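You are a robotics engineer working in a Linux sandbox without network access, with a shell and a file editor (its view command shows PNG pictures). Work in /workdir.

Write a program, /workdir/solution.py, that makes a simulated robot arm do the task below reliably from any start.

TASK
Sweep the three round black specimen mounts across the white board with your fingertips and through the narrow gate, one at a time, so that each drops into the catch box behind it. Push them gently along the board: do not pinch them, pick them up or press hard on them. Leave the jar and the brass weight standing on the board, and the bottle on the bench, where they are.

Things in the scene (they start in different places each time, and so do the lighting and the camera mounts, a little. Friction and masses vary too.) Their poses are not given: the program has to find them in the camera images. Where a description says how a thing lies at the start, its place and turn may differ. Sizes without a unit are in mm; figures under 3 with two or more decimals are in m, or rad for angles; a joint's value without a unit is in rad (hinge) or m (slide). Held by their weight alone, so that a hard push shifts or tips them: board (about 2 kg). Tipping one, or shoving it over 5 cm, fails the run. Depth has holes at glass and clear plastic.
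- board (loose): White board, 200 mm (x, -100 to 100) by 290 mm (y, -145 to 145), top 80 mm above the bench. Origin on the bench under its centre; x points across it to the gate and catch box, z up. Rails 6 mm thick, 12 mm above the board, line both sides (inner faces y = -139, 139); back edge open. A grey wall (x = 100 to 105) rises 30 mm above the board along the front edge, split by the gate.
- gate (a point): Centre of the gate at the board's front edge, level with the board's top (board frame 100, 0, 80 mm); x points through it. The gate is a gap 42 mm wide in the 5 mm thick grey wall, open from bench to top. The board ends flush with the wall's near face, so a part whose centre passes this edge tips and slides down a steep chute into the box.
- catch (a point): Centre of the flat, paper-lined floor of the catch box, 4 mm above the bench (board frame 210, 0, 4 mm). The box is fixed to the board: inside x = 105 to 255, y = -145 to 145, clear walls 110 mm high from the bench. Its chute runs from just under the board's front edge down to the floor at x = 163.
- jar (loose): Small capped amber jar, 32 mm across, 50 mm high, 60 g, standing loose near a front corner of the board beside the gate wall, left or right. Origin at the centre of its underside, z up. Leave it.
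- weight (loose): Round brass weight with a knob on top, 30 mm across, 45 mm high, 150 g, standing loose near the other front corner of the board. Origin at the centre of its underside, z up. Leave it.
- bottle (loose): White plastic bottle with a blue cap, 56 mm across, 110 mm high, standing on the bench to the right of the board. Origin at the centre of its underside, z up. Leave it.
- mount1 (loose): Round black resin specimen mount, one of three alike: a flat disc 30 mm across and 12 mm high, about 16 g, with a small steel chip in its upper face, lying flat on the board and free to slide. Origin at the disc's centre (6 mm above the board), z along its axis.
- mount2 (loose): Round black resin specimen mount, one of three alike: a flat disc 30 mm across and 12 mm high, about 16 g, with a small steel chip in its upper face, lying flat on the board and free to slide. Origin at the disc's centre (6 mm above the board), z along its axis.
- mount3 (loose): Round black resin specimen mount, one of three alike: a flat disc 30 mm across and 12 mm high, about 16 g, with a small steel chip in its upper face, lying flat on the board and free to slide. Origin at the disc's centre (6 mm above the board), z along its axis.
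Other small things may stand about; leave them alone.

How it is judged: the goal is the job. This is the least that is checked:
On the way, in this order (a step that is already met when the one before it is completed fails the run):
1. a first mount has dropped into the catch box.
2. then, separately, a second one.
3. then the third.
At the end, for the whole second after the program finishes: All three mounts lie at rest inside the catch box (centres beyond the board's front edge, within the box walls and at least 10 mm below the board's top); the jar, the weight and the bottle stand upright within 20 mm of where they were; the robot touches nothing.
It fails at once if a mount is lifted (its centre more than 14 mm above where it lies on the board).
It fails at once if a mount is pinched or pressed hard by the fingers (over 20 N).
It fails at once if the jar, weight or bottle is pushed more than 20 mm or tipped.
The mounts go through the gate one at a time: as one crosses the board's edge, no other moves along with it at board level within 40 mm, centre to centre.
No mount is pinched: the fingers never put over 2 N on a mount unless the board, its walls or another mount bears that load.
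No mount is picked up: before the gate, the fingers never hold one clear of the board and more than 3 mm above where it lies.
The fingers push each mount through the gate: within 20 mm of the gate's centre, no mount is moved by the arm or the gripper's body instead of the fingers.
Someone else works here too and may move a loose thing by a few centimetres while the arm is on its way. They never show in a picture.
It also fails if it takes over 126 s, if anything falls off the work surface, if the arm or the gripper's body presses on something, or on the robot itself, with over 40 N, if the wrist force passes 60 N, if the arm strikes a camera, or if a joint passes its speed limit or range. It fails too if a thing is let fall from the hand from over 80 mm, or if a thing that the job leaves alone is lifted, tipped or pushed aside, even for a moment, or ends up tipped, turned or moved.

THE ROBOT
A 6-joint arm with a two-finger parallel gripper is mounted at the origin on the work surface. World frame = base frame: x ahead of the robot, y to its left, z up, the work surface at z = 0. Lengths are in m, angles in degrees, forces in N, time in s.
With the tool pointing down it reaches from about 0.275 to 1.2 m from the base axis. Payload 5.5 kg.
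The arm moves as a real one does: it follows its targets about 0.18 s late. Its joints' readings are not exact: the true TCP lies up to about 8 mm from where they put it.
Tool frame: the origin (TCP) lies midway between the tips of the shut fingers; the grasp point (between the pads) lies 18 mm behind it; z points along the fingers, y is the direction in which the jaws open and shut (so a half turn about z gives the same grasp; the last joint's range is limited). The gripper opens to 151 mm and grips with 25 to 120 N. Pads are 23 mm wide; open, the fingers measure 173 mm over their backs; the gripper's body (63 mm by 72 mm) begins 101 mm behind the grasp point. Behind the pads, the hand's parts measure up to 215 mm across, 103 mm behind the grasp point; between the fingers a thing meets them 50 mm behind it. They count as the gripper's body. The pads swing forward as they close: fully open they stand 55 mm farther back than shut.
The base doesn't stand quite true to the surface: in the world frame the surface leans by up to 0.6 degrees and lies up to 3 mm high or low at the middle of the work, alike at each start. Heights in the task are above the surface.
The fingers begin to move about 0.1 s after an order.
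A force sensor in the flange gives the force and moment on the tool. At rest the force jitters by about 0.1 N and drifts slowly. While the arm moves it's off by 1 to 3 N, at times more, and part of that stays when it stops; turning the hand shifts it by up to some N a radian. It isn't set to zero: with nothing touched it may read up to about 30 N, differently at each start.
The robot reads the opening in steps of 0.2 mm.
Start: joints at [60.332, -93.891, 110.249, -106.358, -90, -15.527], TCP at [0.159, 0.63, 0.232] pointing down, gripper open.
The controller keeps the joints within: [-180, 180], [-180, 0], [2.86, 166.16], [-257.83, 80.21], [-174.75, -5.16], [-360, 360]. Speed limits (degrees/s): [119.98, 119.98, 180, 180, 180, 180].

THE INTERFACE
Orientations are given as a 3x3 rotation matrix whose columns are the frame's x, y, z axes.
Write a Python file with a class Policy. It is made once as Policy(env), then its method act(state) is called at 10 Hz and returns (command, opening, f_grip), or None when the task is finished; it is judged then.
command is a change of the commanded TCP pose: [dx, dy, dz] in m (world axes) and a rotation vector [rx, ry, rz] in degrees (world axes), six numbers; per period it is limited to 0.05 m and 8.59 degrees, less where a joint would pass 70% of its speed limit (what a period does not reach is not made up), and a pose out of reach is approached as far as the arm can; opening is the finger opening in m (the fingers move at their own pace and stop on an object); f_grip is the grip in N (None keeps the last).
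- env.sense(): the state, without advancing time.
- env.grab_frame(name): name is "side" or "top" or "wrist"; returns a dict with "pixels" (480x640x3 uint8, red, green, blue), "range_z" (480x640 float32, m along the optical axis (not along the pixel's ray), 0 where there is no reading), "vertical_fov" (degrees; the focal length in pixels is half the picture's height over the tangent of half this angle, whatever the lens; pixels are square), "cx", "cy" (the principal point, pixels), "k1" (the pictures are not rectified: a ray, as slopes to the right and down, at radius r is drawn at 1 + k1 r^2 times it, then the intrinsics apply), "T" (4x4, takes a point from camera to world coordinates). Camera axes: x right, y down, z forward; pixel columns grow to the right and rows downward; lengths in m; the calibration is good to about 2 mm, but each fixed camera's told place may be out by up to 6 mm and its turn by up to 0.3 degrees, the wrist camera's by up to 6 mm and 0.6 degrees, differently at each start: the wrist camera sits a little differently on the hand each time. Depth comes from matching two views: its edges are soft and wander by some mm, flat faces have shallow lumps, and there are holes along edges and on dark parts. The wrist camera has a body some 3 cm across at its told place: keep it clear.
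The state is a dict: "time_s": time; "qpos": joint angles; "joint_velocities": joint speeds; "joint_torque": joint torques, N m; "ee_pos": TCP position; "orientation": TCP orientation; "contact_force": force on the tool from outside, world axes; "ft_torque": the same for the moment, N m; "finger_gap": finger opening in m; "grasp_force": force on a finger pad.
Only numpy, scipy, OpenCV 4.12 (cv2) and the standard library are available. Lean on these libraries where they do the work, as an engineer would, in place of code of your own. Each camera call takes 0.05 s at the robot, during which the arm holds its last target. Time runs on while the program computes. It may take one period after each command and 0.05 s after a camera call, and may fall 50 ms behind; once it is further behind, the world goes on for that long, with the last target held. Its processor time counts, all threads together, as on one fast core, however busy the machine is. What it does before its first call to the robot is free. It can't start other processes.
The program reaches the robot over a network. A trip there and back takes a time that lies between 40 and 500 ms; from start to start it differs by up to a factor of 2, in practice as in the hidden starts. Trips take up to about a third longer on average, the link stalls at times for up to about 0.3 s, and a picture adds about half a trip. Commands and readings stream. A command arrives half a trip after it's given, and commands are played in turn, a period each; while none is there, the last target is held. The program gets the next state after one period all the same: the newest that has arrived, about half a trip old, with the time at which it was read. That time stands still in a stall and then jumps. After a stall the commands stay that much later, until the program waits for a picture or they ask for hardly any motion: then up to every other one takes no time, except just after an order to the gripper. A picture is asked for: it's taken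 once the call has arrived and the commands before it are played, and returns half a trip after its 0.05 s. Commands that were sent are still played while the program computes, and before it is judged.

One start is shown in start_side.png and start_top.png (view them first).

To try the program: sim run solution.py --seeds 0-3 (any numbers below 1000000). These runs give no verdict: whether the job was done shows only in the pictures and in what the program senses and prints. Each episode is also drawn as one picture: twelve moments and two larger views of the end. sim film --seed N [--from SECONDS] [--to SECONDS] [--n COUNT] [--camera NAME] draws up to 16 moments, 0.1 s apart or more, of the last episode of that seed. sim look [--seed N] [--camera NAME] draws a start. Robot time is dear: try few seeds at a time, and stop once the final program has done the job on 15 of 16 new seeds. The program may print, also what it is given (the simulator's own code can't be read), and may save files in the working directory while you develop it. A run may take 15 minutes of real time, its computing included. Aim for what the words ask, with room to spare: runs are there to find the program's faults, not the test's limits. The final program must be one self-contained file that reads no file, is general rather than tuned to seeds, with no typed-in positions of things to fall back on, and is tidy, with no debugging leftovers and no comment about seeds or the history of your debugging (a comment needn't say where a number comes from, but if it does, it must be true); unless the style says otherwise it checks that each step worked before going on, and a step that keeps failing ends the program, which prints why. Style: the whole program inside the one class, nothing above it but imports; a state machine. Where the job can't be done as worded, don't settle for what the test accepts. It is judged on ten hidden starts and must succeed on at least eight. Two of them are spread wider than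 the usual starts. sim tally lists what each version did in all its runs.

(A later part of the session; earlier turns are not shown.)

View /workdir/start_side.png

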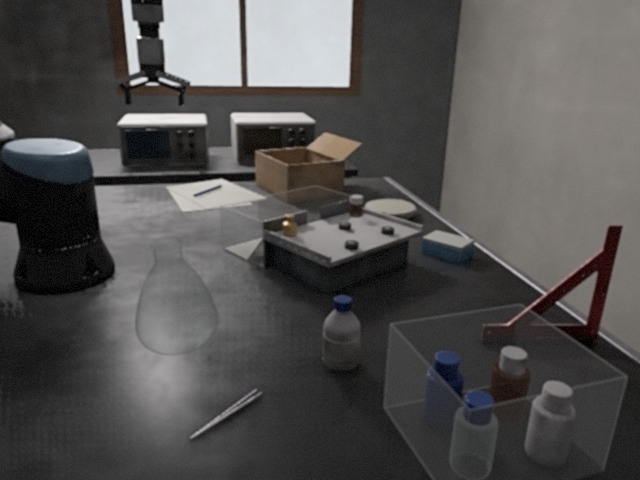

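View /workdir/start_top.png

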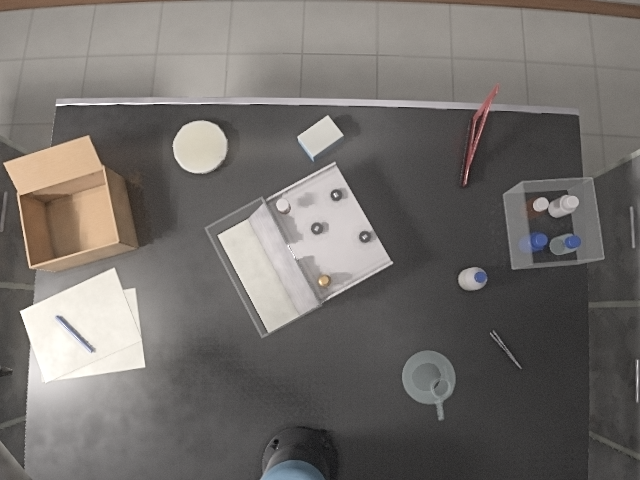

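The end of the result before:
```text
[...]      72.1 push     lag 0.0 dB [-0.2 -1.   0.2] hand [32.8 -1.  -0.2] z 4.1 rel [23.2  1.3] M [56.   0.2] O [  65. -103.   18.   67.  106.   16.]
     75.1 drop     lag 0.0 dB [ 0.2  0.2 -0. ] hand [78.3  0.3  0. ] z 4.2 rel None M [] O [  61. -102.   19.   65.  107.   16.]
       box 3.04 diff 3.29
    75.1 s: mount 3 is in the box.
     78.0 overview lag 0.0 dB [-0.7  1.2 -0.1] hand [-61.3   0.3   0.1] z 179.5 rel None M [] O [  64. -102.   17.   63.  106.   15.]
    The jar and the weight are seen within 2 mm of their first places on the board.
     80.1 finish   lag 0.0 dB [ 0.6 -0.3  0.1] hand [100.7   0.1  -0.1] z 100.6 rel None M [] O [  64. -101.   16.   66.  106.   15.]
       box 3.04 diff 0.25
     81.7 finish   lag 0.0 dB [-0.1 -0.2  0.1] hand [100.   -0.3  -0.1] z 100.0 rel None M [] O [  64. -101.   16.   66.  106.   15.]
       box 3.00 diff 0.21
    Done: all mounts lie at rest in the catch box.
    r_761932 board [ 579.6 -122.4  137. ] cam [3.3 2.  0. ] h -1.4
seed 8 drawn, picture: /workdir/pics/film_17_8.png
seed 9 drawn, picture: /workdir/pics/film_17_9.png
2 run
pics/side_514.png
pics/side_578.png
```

```bash
cd /workdir; md5sum solution.py; awk 'length>120' solution.py; sim run solution.py --seeds 100-107
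```

```text
01cfdaf5b3a198b4b0f6a8f793eb7386  solution.py
seed 100: ran (71.44 s, 1.43 s of it while the program computed)
  peaks (forces smoothed over 0.04 s; joint_speed as a share of its limit): {'wrist_N': 16.65, 'joint_speed': 0.43}
  printed:
    27.2 s: mount 1 is in the box.
    44.5 s: mount 2 is in the box.
    63.3 s: mount 3 is in the box.
    The jar and the weight are seen within 1 mm of their first places on the board.
    Done: all mounts lie at rest in the catch box.
seed 101: ran (67.17 s, 1.07 s of it while the program computed)
  peaks (forces smoothed over 0.04 s; joint_speed as a share of its limit): {'wrist_N': 13.64, 'joint_speed': 0.41}
  printed:
    30.4 s: mount 1 is in the box.
    45.2 s: mount 2 is in the box.
    59.8 s: mount 3 is in the box.
    The jar and the weight are seen within 1 mm of their first places on the board.
    Done: all mounts lie at rest in the catch box.
seed 102: ran (64.68 s, 1.24 s of it while the program computed)
  peaks (forces smoothed over 0.04 s; joint_speed as a share of its limit): {'wrist_N': 14.23, 'joint_speed': 0.44}
  printed:
    22.6 s: mount 1 is in the box.
    39.4 s: mount 2 is in the box.
    57.2 s: mount 3 is in the box.
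    The jar and the weight are seen within 2 mm of their first places on the board.
    Done: all mounts lie at rest in the catch box.
seed 103: ran (70.03 s, 0.9 s of it while the program computed)
  peaks (forces smoothed over 0.04 s; joint_speed as a share of its limit): {'wrist_N': 20.67, 'joint_speed': 0.43}
  printed:
    28.4 s: mount 1 is in the box.
    44.4 s: mount 2 is in the box.
    61.9 s: mount 3 is in the box.
    The jar and the weight are seen within 2 mm of their first places on the board.
    Done: all mounts lie at rest in the catch box.
seed 104: ran (66.83 s, 0.92 s of it while the program computed)
  peaks (forces smoothed over 0.04 s; joint_speed as a share of its limit): {'wrist_N': 12.72, 'joint_speed': 0.42}
  printed:
    28.4 s: mount 1 is in the box.
    42.4 s: mount 2 is in the box.
    59.2 s: mount 3 is in the box.
    The jar and the weight are seen within 2 mm of their first places on the board.
    Done: all mounts lie at rest in the catch box.
seed 105: ran (73.93 s, 1.18 s of it while the program computed)
  peaks (forces smoothed over 0.04 s; joint_speed as a share of its limit): {'wrist_N': 20.13, 'joint_speed': 0.41}
  printed:
    31.6 s: mount 1 is in the box.
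    47.6 s: mount 2 is in the box.
    65.7 s: mount 3 is in the box.
    The jar and the weight are seen within 1 mm of their first places on the board.
    Done: all mounts lie at rest in the catch box.
seed 106: ran (67.24 s, 1.1 s of it while the program computed)
  peaks (forces smoothed over 0.04 s; joint_speed as a share of its limit): {'wrist_N': 13.42, 'joint_speed': 0.41}
  printed:
    29.0 s: mount 1 is in the box.
    43.7 s: mount 2 is in the box.
    59.4 s: mount 3 is in the box.
    The jar and the weight are seen within 1 mm of their first places on the board.
    Done: all mounts lie at rest in the catch box.
seed 107: ran (66.47 s, 1.29 s of it while the program computed)
  peaks (forces smoothed over 0.04 s; joint_speed as a share of its limit): {'wrist_N': 14.82, 'joint_speed': 0.42}
  printed:
    27.8 s: mount 1 is in the box.
    44.3 s: mount 2 is in the box.
    59.0 s: mount 3 is in the box.
    The jar and the weight are seen within 1 mm of their first places on the board.
    Done: all mounts lie at rest in the catch box.
seed 100 drawn, picture: /workdir/pics/film_25_100.png
seed 101 drawn, picture: /workdir/pics/film_25_101.png
seed 102 drawn, picture: /workdir/pics/film_25_102.png
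seed 103 drawn, picture: /workdir/pics/film_25_103.png
seed 104 drawn, picture: /workdir/pics/film_25_104.png
seed 105 drawn, picture: /workdir/pics/film_25_105.png
seed 106 drawn, picture: /workdir/pics/film_25_106.png
seed 107 drawn, picture: /workdir/pics/film_25_107.png
8 run
```

```bash
cd /workdir; sim run solution.py --seeds 108-115 | grep -v drawn; python3 -c "
import cv2,glob,numpy as np
I=[cv2.resize(cv2.imread(glob.glob(f'pics/film_*_{s}.png')[0])[675:],None,fx=.8,fy=.8,interpolation=cv2.INTER_AREA) for s in range(100,116)]
for k in (0,1): cv2.imwrite(f'pics/end{k}.png',np.vstack([np.hstack(I[8*k+i:8*k+i+2]) for i in range(0,8,2)]))"; sim tally
```

View /workdir/pics/end0.png

View /workdir/pics/end1.png

```text
seed 108: ran (60.73 s, 1.02 s of it while the program computed)
  peaks (forces smoothed over 0.04 s; joint_speed as a share of its limit): {'wrist_N': 14.14, 'joint_speed': 0.4}
  printed:
    23.3 s: mount 1 is in the box.
    37.3 s: mount 2 is in the box.
    53.3 s: mount 3 is in the box.
    The jar and the weight are seen within 1 mm of their first places on the board.
    Done: all mounts lie at rest in the catch box.
seed 109: ran (70.43 s, 1.28 s of it while the program computed)
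  peaks (forces smoothed over 0.04 s; joint_speed as a share of its limit): {'wrist_N': 12.13, 'joint_speed': 0.41}
  printed:
    30.3 s: mount 1 is in the box.
    45.4 s: mount 2 is in the box.
    62.5 s: mount 3 is in the box.
    The jar and the weight are seen within 1 mm of their first places on the board.
    Done: all mounts lie at rest in the catch box.
seed 110: ran (69.6 s, 1.11 s of it while the program computed)
  peaks (forces smoothed over 0.04 s; joint_speed as a share of its limit): {'wrist_N': 18.43, 'joint_speed': 0.44}
  printed:
    30.9 s: mount 1 is in the box.
    46.0 s: mount 2 is in the box.
    61.6 s: mount 3 is in the box.
    The jar and the weight are seen within 2 mm of their first places on the board.
    Done: all mounts lie at rest in the catch box.
seed 111: ran (68.01 s, 1.49 s of it while the program computed)
  peaks (forces smoothed over 0.04 s; joint_speed as a share of its limit): {'wrist_N': 11.25, 'joint_speed': 0.43}
  printed:
    29.1 s: mount 1 is in the box.
    44.8 s: mount 2 is in the box.
    60.6 s: mount 3 is in the box.
    The jar and the weight are seen within 1 mm of their first places on the board.
    Done: all mounts lie at rest in the catch box.
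seed 112: ran (69.92 s, 1.06 s of it while the program computed)
  peaks (forces smoothed over 0.04 s; joint_speed as a share of its limit): {'wrist_N': 10.45, 'joint_speed': 0.44}
  printed:
    29.0 s: mount 1 is in the box.
    44.9 s: mount 2 is in the box.
    62.5 s: mount 3 is in the box.
    The jar and the weight are seen within 2 mm of their first places on the board.
    Done: all mounts lie at rest in the catch box.
seed 113: ran (69.62 s, 1.19 s of it while the program computed)
  peaks (forces smoothed over 0.04 s; joint_speed as a share of its limit): {'wrist_N': 15.8, 'joint_speed': 0.42}
  printed:
    29.1 s: mount 1 is in the box.
    44.6 s: mount 2 is in the box.
    61.9 s: mount 3 is in the box.
    The jar and the weight are seen within 1 mm of their first places on the board.
    Done: all mounts lie at rest in the catch box.
seed 114: ran (68.11 s, 1.06 s of it while the program computed)
  peaks (forces smoothed over 0.04 s; joint_speed as a share of its limit): {'wrist_N': 14.71, 'joint_speed': 0.39}
  printed:
    27.0 s: mount 1 is in the box.
    43.7 s: mount 2 is in the box.
    60.3 s: mount 3 is in the box.
    The jar and the weight are seen within 1 mm of their first places on the board.
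    Done: all mounts lie at rest in the catch box.
seed 115: ran (65.38 s, 1.16 s of it while the program computed)
  peaks (forces smoothed over 0.04 s; joint_speed as a share of its limit): {'wrist_N': 17.82, 'joint_speed': 0.42}
  printed:
    25.4 s: mount 1 is in the box.
    40.9 s: mount 2 is in the box.
    57.2 s: mount 3 is in the box.
    The jar and the weight are seen within 2 mm of their first places on the board.
    Done: all mounts lie at rest in the catch box.
8 run
version 1, probe0.py: 4 runs, on seeds 0-3; peak wrist force 0 N, highest fall 0 mm, largest shift of a thing to be left alone 0 mm
version 2, probe1.py: 3 runs, on seeds 0-2; peak wrist force 27 N, highest fall 0 mm, largest shift of a thing to be left alone 0 mm
version 3, dbg.py: 2 runs, on seeds 0-1; peak wrist force 17 N, highest fall 22 mm, largest shift of a thing to be left alone 0 mm
version 4, dbg.py: 4 runs, on seeds 2-5; peak wrist force 17 N, highest fall 25 mm, largest shift of a thing to be left alone 0 mm
version 5, inj.py: 2 runs, on seeds 6-7; peak wrist force 22 N, highest fall 23 mm, largest shift of a thing to be left alone 0 mm
version 6, inj.py: 2 runs, on seeds 8-9; peak wrist force 18 N, highest fall 22 mm, largest shift of a thing to be left alone 0 mm
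version 7, solution.py as it stands: 16 runs, on seeds 100-115; peak wrist force 21 N, highest fall 26 mm, largest shift of a thing to be left alone 0 mm
```

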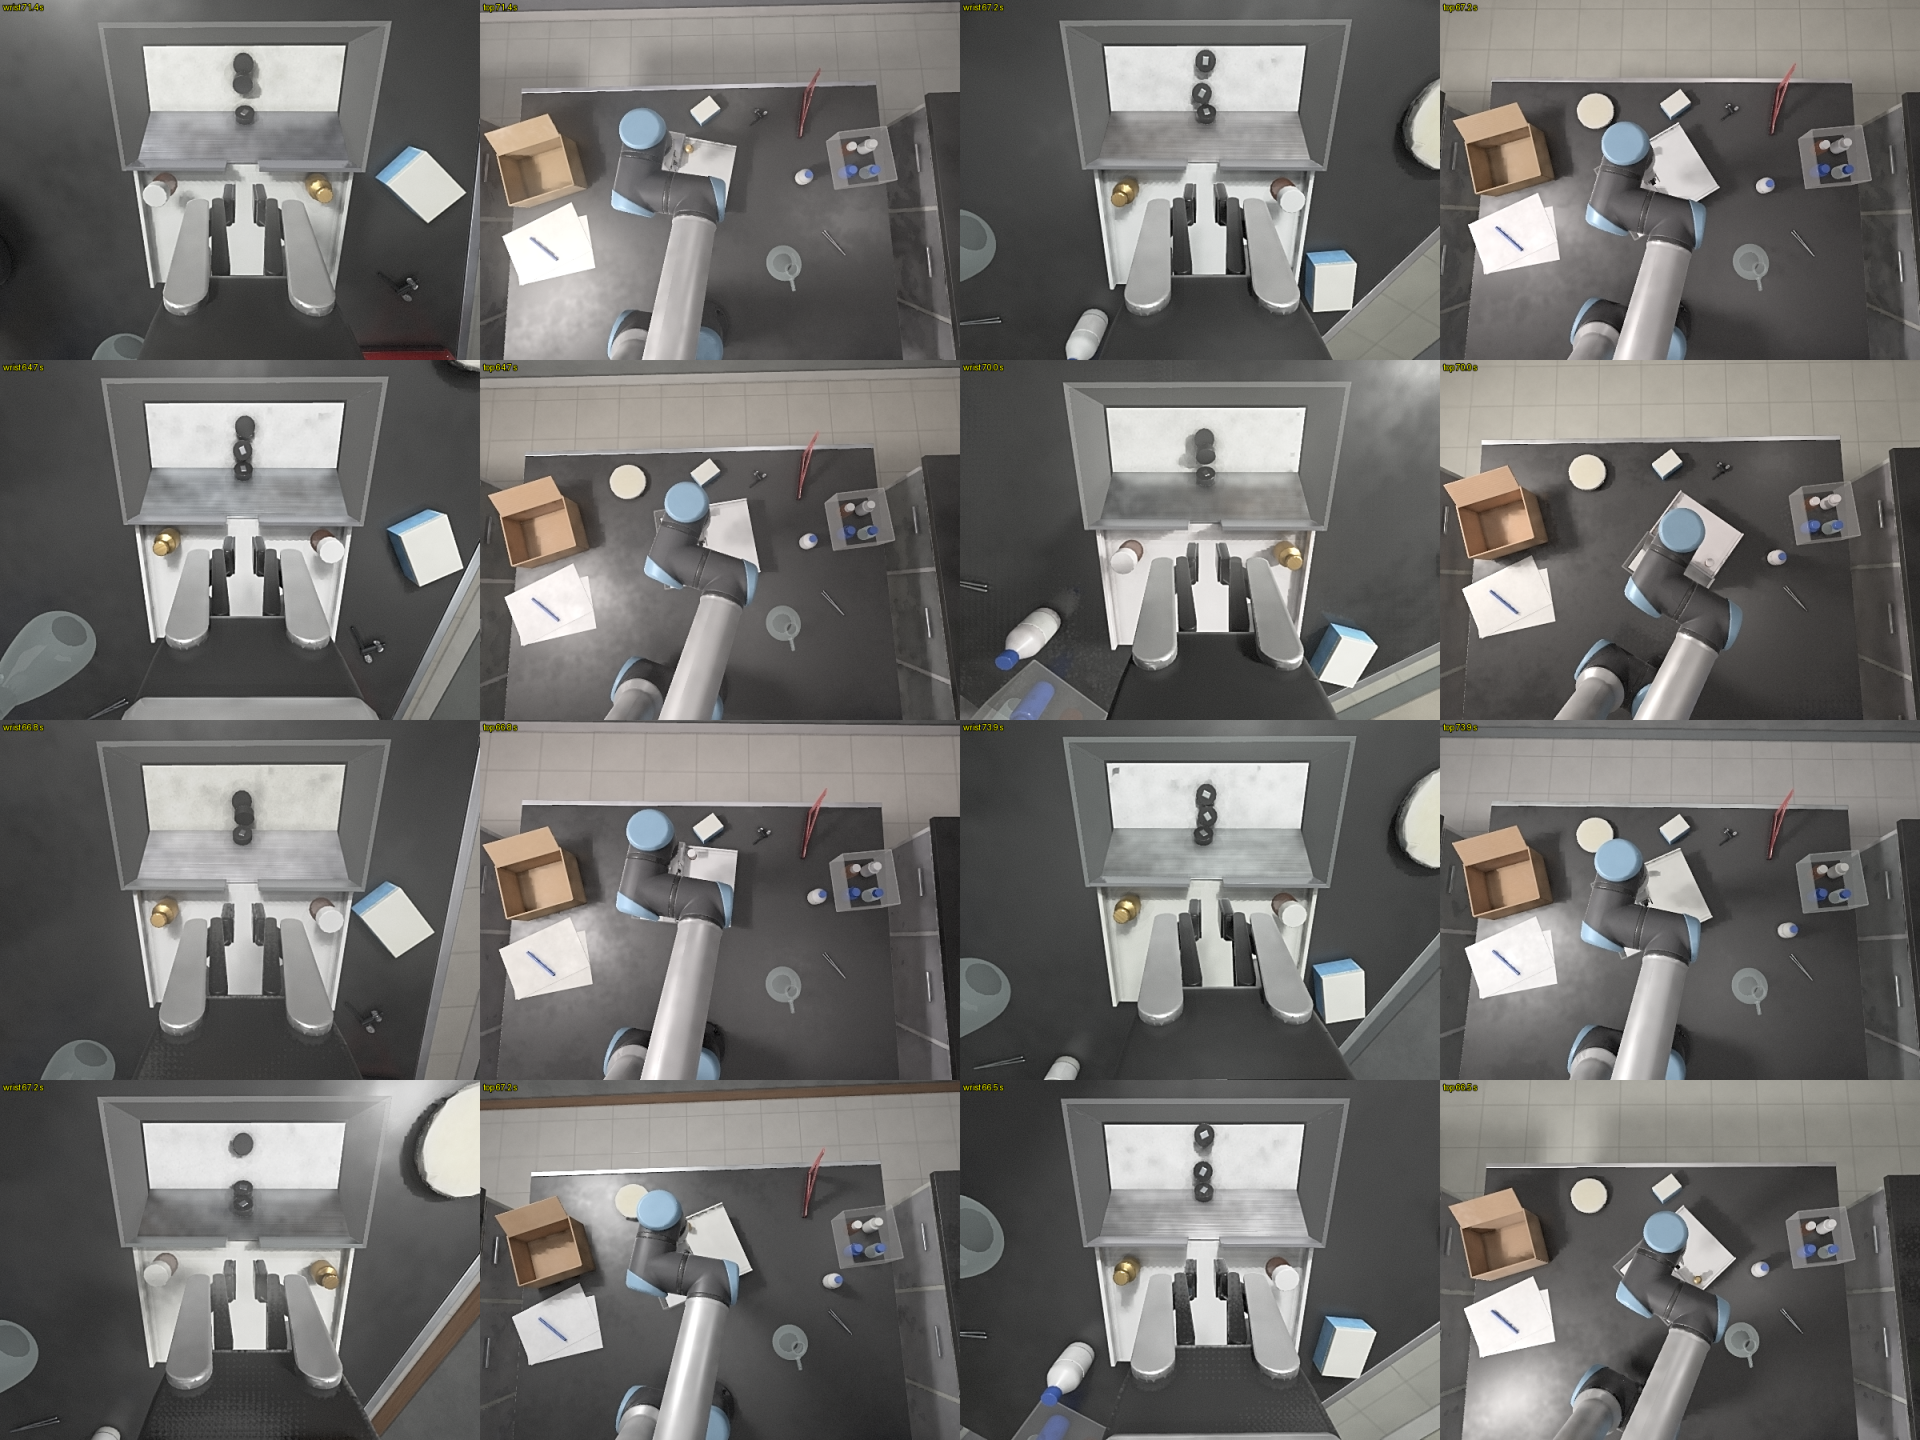

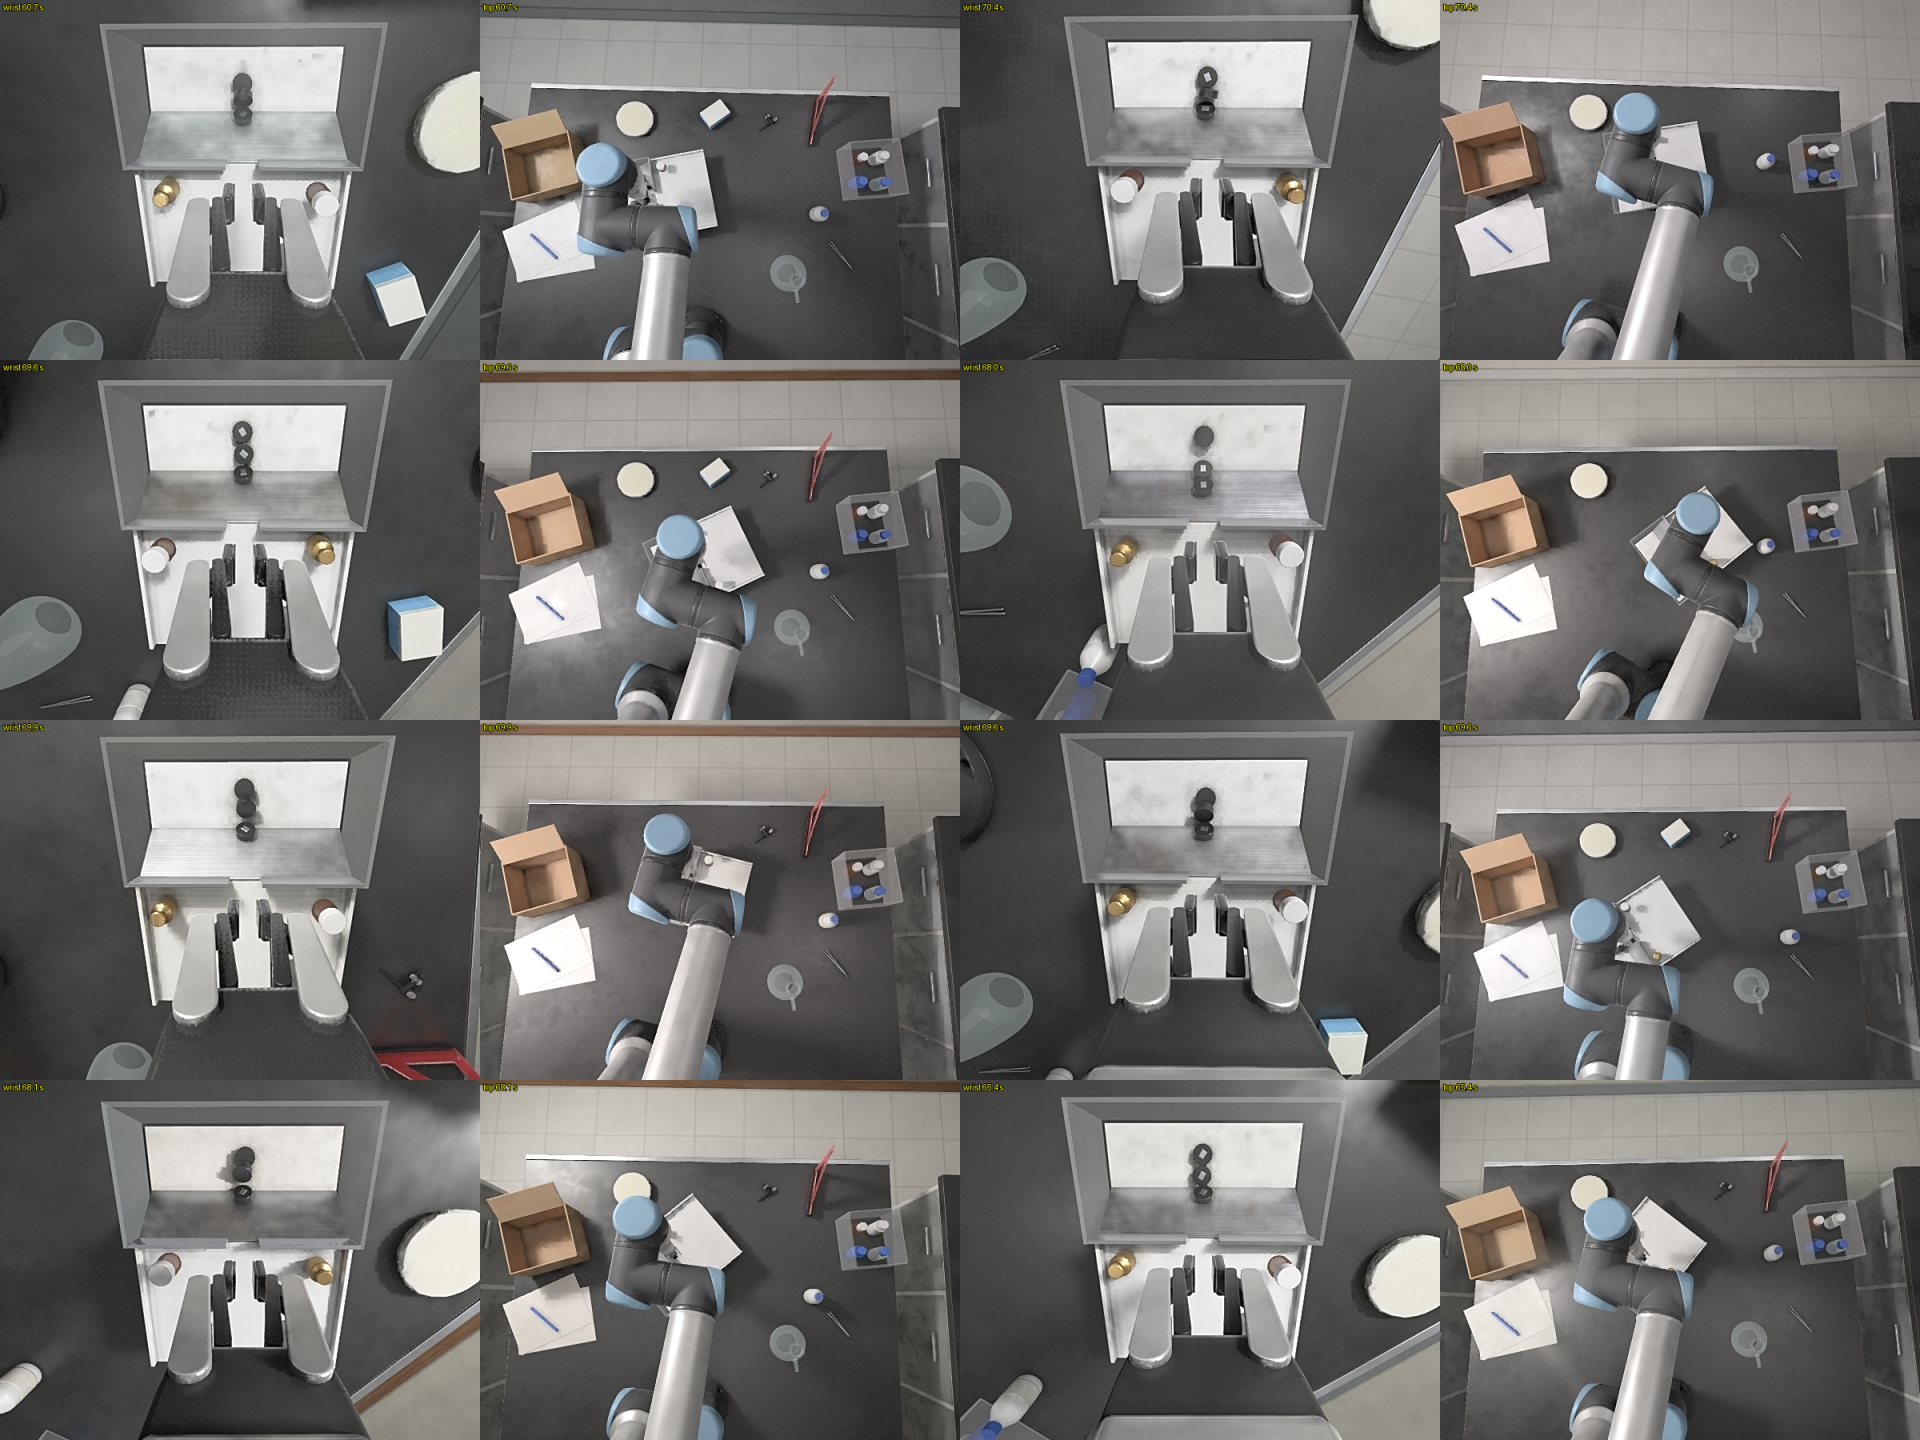

